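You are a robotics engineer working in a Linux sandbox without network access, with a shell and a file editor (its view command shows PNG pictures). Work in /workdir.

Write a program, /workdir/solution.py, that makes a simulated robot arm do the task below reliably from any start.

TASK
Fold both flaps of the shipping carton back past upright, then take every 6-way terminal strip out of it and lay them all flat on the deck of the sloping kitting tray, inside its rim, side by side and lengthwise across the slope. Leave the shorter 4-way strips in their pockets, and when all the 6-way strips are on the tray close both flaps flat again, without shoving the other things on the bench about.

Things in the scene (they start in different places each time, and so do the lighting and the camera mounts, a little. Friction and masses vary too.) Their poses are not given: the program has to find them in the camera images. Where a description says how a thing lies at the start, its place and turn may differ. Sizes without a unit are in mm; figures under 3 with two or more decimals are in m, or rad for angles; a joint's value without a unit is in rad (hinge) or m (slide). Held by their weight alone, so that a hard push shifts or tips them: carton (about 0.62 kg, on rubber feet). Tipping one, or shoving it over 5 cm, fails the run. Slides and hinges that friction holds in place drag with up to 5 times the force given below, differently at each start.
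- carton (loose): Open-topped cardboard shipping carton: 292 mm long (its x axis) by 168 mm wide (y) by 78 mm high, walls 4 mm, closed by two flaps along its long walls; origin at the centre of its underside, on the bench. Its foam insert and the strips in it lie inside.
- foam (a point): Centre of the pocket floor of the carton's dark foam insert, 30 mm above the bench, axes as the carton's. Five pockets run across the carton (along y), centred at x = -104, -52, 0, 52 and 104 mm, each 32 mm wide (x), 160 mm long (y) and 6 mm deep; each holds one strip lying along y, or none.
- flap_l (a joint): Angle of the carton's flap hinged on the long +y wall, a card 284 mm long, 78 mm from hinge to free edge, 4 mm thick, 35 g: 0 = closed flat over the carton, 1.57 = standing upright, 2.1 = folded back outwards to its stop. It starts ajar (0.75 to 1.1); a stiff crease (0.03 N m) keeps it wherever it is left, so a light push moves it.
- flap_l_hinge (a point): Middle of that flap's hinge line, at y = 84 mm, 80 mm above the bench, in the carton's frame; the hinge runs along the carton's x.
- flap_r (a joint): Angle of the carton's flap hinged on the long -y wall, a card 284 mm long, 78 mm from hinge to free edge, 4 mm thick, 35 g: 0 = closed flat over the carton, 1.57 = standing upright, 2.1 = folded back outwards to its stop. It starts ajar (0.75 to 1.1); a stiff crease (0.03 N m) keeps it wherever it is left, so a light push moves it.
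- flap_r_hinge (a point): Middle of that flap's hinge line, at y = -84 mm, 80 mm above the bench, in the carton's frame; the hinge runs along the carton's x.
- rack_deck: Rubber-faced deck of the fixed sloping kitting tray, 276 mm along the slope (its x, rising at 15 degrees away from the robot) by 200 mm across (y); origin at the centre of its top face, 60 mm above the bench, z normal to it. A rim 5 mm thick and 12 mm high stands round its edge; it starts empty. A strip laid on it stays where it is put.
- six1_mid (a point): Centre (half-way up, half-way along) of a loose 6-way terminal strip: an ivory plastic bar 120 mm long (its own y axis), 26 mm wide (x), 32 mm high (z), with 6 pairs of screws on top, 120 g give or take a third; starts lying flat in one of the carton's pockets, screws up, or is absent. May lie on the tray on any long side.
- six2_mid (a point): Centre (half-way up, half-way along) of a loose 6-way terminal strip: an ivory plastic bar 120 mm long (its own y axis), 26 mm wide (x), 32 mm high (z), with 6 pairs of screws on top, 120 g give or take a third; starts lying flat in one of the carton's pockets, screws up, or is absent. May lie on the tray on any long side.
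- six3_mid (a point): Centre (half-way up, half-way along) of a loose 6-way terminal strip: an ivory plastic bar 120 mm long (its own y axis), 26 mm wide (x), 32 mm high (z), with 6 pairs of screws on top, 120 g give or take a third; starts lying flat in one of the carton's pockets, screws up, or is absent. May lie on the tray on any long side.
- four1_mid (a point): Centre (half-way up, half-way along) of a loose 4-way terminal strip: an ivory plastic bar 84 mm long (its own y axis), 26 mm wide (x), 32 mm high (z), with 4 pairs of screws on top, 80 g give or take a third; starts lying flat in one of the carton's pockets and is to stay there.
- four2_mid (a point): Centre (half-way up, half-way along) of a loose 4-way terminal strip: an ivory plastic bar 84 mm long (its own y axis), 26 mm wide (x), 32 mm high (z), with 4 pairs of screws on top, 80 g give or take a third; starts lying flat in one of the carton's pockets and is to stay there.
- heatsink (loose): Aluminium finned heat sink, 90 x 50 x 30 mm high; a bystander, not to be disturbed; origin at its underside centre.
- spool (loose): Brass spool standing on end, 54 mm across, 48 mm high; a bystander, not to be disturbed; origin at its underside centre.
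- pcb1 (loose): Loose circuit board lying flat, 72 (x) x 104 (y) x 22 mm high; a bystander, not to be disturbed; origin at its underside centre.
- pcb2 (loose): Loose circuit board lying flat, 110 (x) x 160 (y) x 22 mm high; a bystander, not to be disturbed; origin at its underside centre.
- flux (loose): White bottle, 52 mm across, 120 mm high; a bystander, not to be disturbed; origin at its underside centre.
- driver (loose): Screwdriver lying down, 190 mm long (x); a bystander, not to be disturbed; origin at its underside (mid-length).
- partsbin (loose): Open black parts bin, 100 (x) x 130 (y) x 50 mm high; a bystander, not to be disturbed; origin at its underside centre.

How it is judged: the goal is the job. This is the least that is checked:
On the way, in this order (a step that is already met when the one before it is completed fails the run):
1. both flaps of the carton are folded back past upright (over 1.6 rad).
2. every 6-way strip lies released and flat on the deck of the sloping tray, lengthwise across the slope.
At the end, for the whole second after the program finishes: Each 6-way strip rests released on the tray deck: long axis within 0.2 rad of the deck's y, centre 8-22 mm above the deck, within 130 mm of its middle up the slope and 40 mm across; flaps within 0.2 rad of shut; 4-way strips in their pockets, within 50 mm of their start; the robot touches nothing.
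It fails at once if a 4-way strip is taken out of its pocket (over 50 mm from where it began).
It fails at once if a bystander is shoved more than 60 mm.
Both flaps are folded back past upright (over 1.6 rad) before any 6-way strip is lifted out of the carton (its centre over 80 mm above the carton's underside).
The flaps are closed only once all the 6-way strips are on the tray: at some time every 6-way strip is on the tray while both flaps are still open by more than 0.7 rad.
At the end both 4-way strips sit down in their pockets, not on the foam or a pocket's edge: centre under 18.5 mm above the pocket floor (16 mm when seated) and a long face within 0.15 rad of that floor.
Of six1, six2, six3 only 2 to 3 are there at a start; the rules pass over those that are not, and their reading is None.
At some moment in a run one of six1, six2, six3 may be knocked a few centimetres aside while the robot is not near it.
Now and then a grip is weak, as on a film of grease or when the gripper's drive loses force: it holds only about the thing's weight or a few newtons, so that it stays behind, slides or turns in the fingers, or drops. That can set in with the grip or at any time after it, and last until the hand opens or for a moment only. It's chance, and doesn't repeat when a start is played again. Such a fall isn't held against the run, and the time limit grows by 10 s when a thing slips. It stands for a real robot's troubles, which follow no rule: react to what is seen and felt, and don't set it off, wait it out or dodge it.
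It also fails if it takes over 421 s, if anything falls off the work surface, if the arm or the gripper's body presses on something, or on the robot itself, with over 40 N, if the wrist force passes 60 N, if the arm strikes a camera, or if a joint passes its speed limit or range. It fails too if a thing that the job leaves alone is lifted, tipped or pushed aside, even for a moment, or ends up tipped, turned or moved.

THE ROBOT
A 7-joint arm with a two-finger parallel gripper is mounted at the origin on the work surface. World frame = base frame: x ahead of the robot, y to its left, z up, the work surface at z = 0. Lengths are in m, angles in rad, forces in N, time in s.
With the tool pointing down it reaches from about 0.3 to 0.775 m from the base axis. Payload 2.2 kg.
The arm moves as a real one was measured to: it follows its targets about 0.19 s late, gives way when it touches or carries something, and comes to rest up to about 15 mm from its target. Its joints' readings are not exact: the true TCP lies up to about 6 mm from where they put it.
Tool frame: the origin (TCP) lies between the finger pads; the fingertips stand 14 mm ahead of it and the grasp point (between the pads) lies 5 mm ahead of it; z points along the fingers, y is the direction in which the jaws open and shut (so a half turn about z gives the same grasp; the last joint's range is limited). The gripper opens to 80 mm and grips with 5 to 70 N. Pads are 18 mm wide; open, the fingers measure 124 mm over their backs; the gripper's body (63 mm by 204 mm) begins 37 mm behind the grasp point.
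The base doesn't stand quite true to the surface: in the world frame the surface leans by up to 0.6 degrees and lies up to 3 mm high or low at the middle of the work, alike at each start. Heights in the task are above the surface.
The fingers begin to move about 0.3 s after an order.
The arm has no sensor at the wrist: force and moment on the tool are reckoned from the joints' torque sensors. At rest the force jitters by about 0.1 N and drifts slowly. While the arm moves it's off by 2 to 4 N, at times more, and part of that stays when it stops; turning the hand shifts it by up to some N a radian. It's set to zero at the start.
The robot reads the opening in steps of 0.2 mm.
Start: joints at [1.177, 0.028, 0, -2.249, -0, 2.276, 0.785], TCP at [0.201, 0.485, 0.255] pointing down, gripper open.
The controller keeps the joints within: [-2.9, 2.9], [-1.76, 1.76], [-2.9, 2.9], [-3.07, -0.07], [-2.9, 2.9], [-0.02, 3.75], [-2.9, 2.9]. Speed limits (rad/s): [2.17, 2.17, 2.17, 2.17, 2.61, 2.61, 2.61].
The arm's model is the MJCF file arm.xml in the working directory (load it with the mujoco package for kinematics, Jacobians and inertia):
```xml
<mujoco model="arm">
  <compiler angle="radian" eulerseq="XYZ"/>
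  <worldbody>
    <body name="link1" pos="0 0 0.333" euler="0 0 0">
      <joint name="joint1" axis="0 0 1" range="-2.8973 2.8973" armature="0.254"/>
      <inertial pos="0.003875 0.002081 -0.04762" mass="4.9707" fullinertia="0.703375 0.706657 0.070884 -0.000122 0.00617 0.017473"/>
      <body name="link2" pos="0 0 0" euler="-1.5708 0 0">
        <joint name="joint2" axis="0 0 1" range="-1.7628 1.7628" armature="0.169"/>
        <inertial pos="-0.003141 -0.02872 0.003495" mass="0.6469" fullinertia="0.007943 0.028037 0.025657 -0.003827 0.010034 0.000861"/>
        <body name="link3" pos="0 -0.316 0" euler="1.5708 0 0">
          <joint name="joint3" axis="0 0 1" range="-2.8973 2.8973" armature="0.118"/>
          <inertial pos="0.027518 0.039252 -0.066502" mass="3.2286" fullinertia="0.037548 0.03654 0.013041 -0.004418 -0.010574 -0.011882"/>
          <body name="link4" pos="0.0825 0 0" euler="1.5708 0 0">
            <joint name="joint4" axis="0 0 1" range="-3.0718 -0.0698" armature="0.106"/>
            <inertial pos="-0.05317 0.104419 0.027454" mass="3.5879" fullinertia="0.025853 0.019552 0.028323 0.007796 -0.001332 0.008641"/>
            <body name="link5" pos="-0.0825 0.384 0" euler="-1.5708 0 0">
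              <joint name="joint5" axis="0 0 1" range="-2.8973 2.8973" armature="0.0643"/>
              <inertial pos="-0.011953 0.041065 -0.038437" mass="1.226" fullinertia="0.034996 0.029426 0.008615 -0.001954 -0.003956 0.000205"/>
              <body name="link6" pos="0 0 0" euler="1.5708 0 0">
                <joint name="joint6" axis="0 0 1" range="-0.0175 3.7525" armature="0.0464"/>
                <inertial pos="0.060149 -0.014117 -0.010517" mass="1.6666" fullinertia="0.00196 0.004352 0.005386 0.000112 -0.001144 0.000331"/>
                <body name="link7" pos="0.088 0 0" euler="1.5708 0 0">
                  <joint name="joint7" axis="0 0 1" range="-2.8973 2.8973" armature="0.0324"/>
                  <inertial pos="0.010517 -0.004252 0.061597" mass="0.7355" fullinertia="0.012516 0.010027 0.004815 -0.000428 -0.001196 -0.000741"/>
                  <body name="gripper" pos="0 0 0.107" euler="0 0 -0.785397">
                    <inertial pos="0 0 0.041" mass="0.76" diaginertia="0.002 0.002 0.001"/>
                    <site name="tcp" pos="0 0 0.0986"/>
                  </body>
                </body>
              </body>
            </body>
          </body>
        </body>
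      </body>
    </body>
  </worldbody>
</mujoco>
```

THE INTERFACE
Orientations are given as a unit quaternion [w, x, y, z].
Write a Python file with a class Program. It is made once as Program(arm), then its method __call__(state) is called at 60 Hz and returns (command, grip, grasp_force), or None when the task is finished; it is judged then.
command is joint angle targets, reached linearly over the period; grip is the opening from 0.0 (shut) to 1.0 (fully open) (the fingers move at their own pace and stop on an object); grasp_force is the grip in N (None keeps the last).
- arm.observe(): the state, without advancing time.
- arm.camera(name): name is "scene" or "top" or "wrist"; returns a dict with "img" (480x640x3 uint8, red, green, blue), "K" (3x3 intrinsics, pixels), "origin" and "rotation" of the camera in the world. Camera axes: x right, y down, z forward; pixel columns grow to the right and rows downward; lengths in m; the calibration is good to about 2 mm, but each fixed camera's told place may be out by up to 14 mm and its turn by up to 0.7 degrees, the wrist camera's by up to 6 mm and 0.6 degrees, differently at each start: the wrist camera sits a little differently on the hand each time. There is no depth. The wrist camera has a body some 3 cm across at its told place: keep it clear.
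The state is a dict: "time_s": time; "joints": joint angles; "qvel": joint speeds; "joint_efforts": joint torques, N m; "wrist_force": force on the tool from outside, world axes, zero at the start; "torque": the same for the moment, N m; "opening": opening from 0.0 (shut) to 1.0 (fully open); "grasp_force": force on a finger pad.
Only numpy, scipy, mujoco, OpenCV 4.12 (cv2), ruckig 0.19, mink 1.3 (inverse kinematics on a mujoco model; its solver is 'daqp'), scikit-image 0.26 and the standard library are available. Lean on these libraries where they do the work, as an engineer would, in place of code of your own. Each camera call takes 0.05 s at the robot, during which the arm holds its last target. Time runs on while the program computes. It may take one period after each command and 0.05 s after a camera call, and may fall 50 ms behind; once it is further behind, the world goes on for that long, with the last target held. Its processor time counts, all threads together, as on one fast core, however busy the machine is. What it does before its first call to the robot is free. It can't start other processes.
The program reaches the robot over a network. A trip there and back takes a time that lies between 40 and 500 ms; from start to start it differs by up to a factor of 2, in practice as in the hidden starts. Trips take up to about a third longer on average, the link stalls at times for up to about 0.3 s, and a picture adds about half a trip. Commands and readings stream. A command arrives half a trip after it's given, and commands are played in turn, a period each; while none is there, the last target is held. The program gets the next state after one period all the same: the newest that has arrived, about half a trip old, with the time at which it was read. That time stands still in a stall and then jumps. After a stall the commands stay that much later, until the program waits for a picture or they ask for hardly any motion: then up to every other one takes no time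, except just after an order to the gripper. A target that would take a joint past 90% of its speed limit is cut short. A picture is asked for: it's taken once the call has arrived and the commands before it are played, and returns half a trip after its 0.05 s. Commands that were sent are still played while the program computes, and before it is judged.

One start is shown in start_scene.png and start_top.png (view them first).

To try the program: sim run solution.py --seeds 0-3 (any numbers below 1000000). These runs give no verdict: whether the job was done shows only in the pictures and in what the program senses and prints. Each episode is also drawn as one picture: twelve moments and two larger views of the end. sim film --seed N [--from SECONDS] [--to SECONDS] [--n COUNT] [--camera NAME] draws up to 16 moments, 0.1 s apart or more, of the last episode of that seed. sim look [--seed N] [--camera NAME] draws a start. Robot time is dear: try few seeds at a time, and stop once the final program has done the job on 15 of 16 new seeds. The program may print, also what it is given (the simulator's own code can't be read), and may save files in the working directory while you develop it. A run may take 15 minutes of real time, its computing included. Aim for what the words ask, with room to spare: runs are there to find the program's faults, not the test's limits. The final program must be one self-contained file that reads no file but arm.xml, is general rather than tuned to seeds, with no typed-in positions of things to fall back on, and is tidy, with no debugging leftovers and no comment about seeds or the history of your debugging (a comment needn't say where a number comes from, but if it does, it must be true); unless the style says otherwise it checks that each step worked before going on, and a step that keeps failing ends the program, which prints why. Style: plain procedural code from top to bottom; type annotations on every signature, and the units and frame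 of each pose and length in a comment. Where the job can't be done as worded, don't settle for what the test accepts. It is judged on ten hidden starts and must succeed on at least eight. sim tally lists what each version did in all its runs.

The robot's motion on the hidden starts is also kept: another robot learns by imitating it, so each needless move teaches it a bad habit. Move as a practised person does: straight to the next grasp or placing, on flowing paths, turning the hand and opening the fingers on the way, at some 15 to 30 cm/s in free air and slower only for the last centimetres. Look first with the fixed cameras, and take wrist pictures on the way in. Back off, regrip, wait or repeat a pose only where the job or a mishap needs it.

```bash
cd /workdir; ls -la; sim --help; nproc; python -V
```

View /workdir/start_scene.png

View /workdir/start_top.png

```text
total 816
drwxr-xr-x  3 agent agent   4096 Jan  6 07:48 .
drwxr-xr-x 23 root  root    4096 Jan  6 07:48 ..
-rw-r--r--  1 agent agent   2541 Jan  1  1970 arm.xml
drwxr-xr-x  2 agent agent   4096 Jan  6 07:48 pics
-rw-r--r--  1 agent agent 451608 Jan  1  1970 start_scene.png
-rw-r--r--  1 agent agent 363693 Jan  1  1970 start_top.png
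usage: sim [-h] {run,look,film,tally} ...

positional arguments:
  {run,look,film,tally}

options:
  -h, --help            show this help message and exit
4
Python 3.13.15
```

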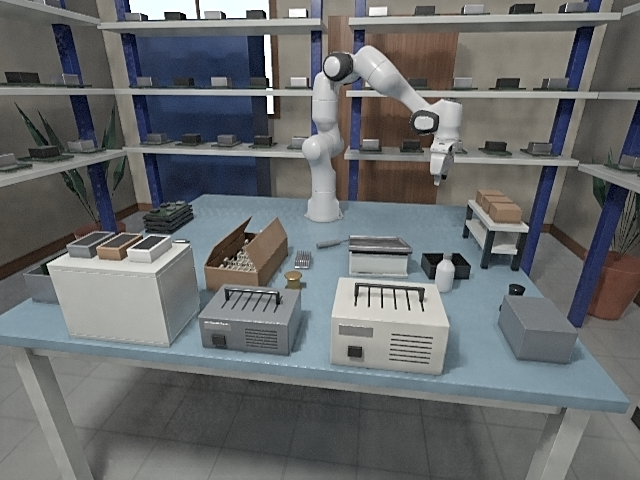

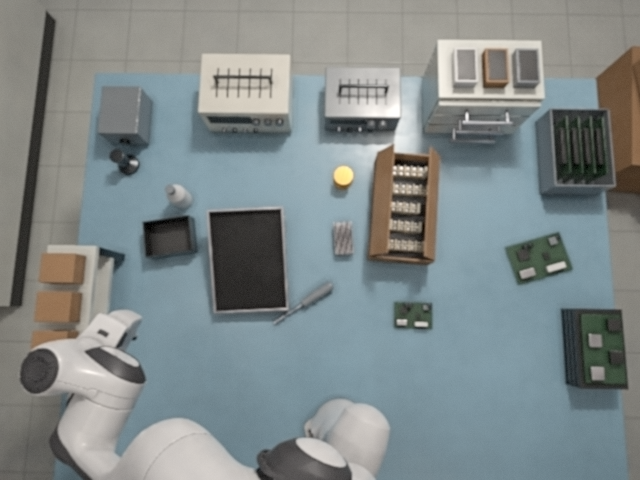

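```bash
cd /workdir; for c in run look film tally; do sim $c --help; done; ls pics; sim tally; for s in 0 1 2 3 4 5; do sim look --seed $s --camera top; done; sim look --seed 0 --camera wrist; ls pics
```

```text
usage: sim run [-h] [--seeds SEEDS] [--film] program

positional arguments:
  program

options:
  -h, --help     show this help message and exit
  --seeds SEEDS
  --film
usage: sim look [-h] [--seed SEED] [--camera CAMERA]

options:
  -h, --help       show this help message and exit
  --seed SEED
  --camera CAMERA
usage: sim film [-h] [--seed SEED] [--from START] [--to STOP] [--n N]
                [--camera CAMERA]

options:
  -h, --help       show this help message and exit
  --seed SEED
  --from START
  --to STOP
  --n N
  --camera CAMERA
usage: sim tally [-h] [program]

positional arguments:
  program

options:
  -h, --help  show this help message and exit
no runs yet
picture: /workdir/pics/look_1.png
picture: /workdir/pics/look_2.png
picture: /workdir/pics/look_3.png
picture: /workdir/pics/look_4.png
picture: /workdir/pics/look_5.png
picture: /workdir/pics/look_6.png
picture: /workdir/pics/look_7.png
look_1.png
look_2.png
look_3.png
look_4.png
look_5.png
look_6.png
look_7.png
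```

```bash
cd /workdir; python -c "
import cv2,numpy as np
I=[cv2.imread(f'pics/look_{i}.png') for i in range(1,8)]
print([i.shape for i in I])
cv2.imwrite('m.png',np.vstack([np.hstack(I[:3]),np.hstack(I[3:6])]))"
```

View /workdir/m.png

View /workdir/pics/look_7.png

```text
[(480, 640, 3), (480, 640, 3), (480, 640, 3), (480, 640, 3), (480, 640, 3), (480, 640, 3), (480, 640, 3)]
```

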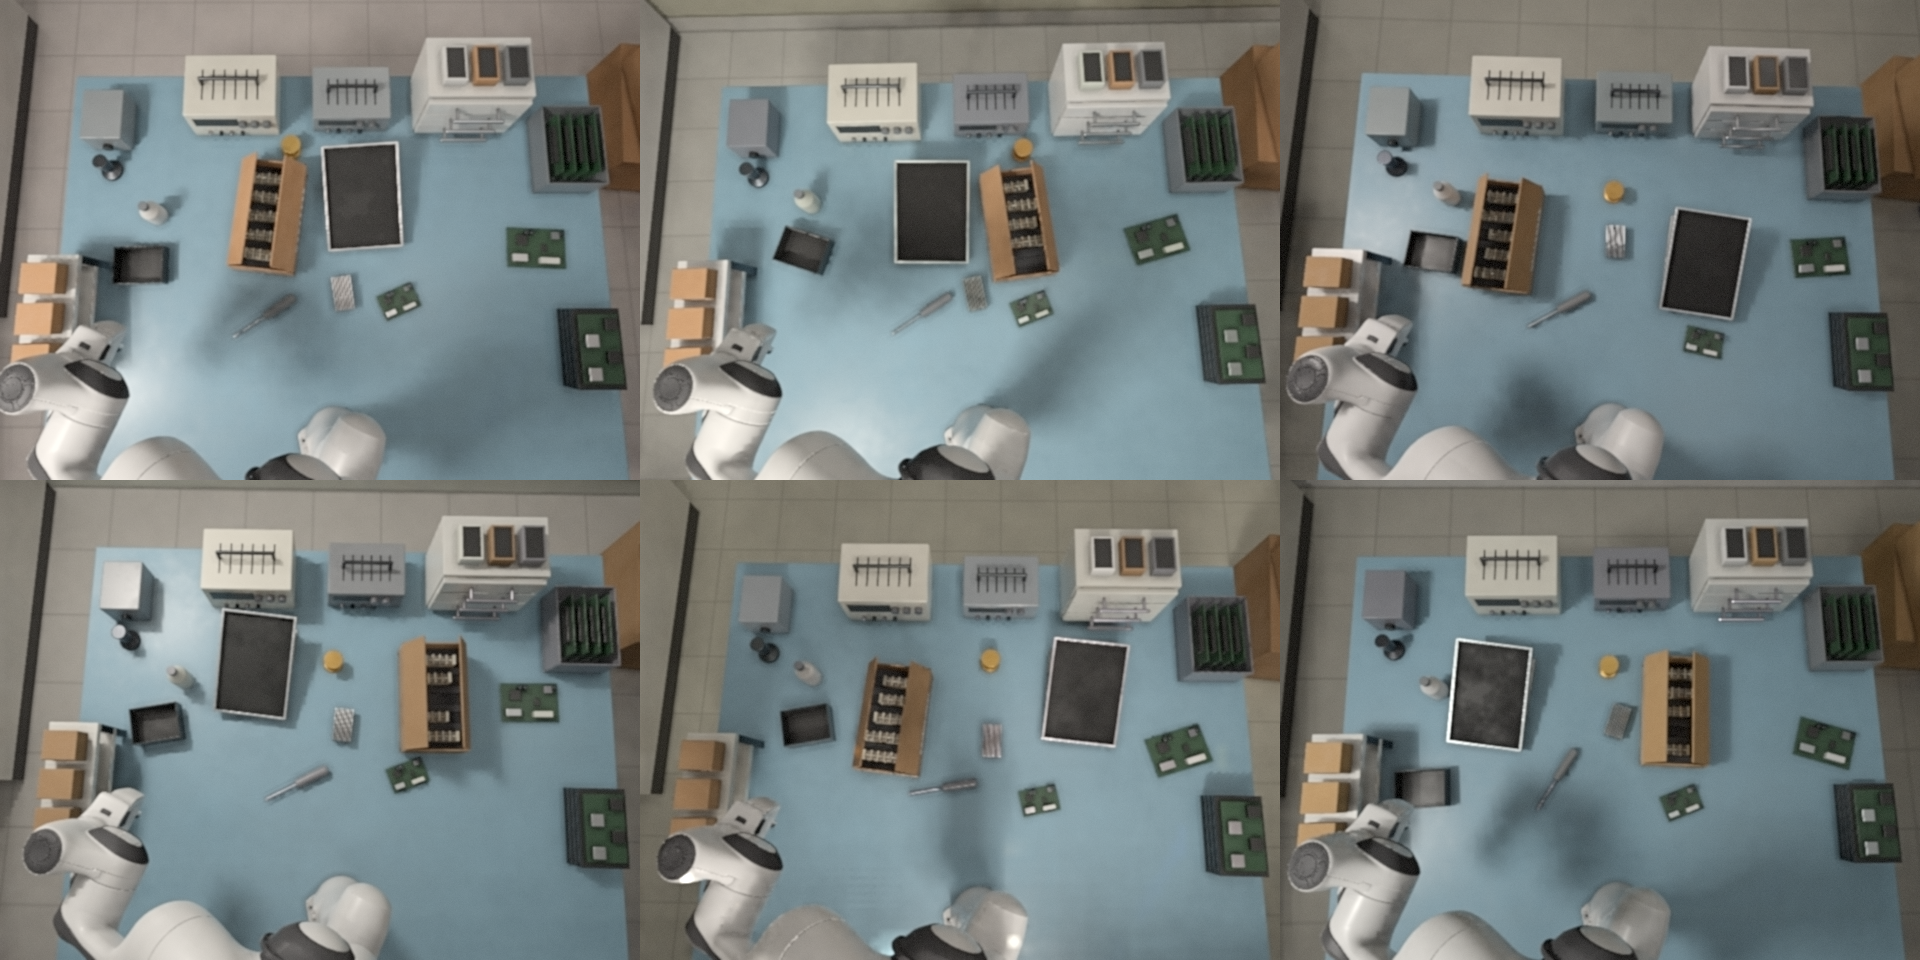

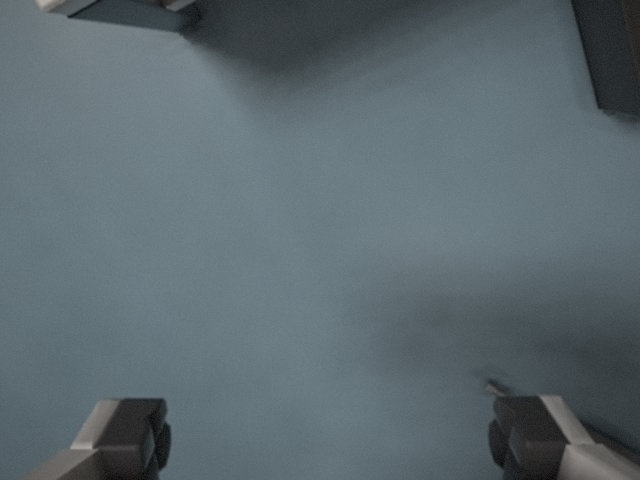

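```bash
cd /workdir; mkdir -p d; cat > cap.py <<'E'
import numpy as np, pickle, time, os
class Program:
    def __init__(s, arm):
        s.arm=arm
    def __call__(s, st):
        out={'st':st}
        for n in ('top','scene','wrist'):
            t0=s.arm.observe()['time_s']
            out[n]=s.arm.camera(n)
            print(n,t0,s.arm.observe()['time_s'])
        k=len([f for f in os.listdir('d') if f.startswith('start')])
        pickle.dump(out,open(f'd/start_{int(time.time()*1000)}.pkl','wb'))
        np.set_printoptions(precision=4,suppress=True)
        print(st)
        for n in ('top','scene','wrist'): print(n,{k:v for k,v in out[n].items() if k!='img'})
        return None
E
time sim run cap.py --seeds 0-1; ls d
```

```text
seed 0: ran (2.36 s)
  peaks (forces smoothed over 0.04 s; joint_speed as a share of its limit): {'wrist_N': 0.03, 'joint_speed': 0.0}
  printed:
    top 0.0 0.2667
    scene 0.2667 0.6083
    wrist 0.6083 0.9583
    {'time_s': 0.0, 'joints': array([ 1.1769,  0.0269,  0.0001, -2.2511, -0.    ,  2.2763,  0.7854]), 'qvel': array([-0.0022, -0.0008, -0.0018, -0.0001,  0.0009,  0.0034,  0.0003]), 'joint_efforts': array([ -0.05  , -29.1792,  -0.0133,  21.181 ,   0.4743,   2.3664,
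             0.031 ]), 'wrist_force': array([0., 0., 0.]), 'torque': array([-0.0025, -0.0016, -0.0037]), 'grasp_force': 0.0, 'opening': 1.0010683229813664}
    top {'K': array([[441.7933,   0.    , 322.0017],
           [  0.    , 441.7933, 243.6431],
           [  0.    ,   0.    ,   1.    ]]), 'origin': array([0.3194, 0.0379, 1.2059]), 'rotation': array([ 0.053 , -0.7005,  0.7095, -0.0563])}
    scene {'K': array([[353.3535,   0.    , 321.5981],
           [  0.    , 353.3535, 239.1807],
           [  0.    ,   0.    ,   1.    ]]), 'origin': array([1.5888, 0.2269, 0.5777]), 'rotation': array([-0.3561,  0.5402,  0.6412, -0.4127])}
    wrist {'K': array([[460.2791,   0.    , 313.3803],
           [  0.    , 460.2791, 236.6448],
           [  0.    ,   0.    ,   1.    ]]), 'origin': array([0.2294, 0.5607, 0.3326]), 'rotation': array([ 0.1863,  0.9629, -0.1918, -0.0376])}
seed 1: ran (2.83 s)
  peaks (forces smoothed over 0.04 s; joint_speed as a share of its limit): {'wrist_N': 0.03, 'joint_speed': 0.0}
  printed:
    top 0.0 0.3583
    scene 0.3583 0.875
    wrist 0.875 1.3833
    {'time_s': 0.0, 'joints': array([ 1.1769,  0.0269,  0.0001, -2.2511,  0.    ,  2.2763,  0.7854]), 'qvel': array([-0.0019, -0.    ,  0.0024,  0.0018,  0.0012,  0.0017,  0.0009]), 'joint_efforts': array([ -0.0493, -29.1738,  -0.0107,  21.1875,   0.4791,   2.3685,
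             0.031 ]), 'wrist_force': array([0., 0., 0.]), 'torque': array([ 0.0037, -0.0084,  0.0025]), 'grasp_force': 0.0, 'opening': 1.0010683229813664}
    top {'K': array([[441.7933,   0.    , 322.0017],
           [  0.    , 441.7933, 243.6431],
           [  0.    ,   0.    ,   1.    ]]), 'origin': array([0.292 , 0.0515, 1.2206]), 'rotation': array([ 0.0597, -0.6976,  0.7118, -0.0561])}
    scene {'K': array([[353.3535,   0.    , 321.5981],
           [  0.    , 353.3535, 239.1807],
           [  0.    ,   0.    ,   1.    ]]), 'origin': array([1.5949, 0.2077, 0.5317]), 'rotation': array([-0.3648,  0.5442,  0.6317, -0.4146])}
    wrist {'K': array([[460.2791,   0.    , 313.3803],
           [  0.    , 460.2791, 236.6448],
           [  0.    ,   0.    ,   1.    ]]), 'origin': array([0.2294, 0.5607, 0.3327]), 'rotation': array([ 0.1863,  0.9629, -0.1918, -0.0376])}
2 run
start_1799221922628.pkl
start_1799221922949.pkl

real	0m3.502s
user	0m0.027s
sys	0m0.008s
```

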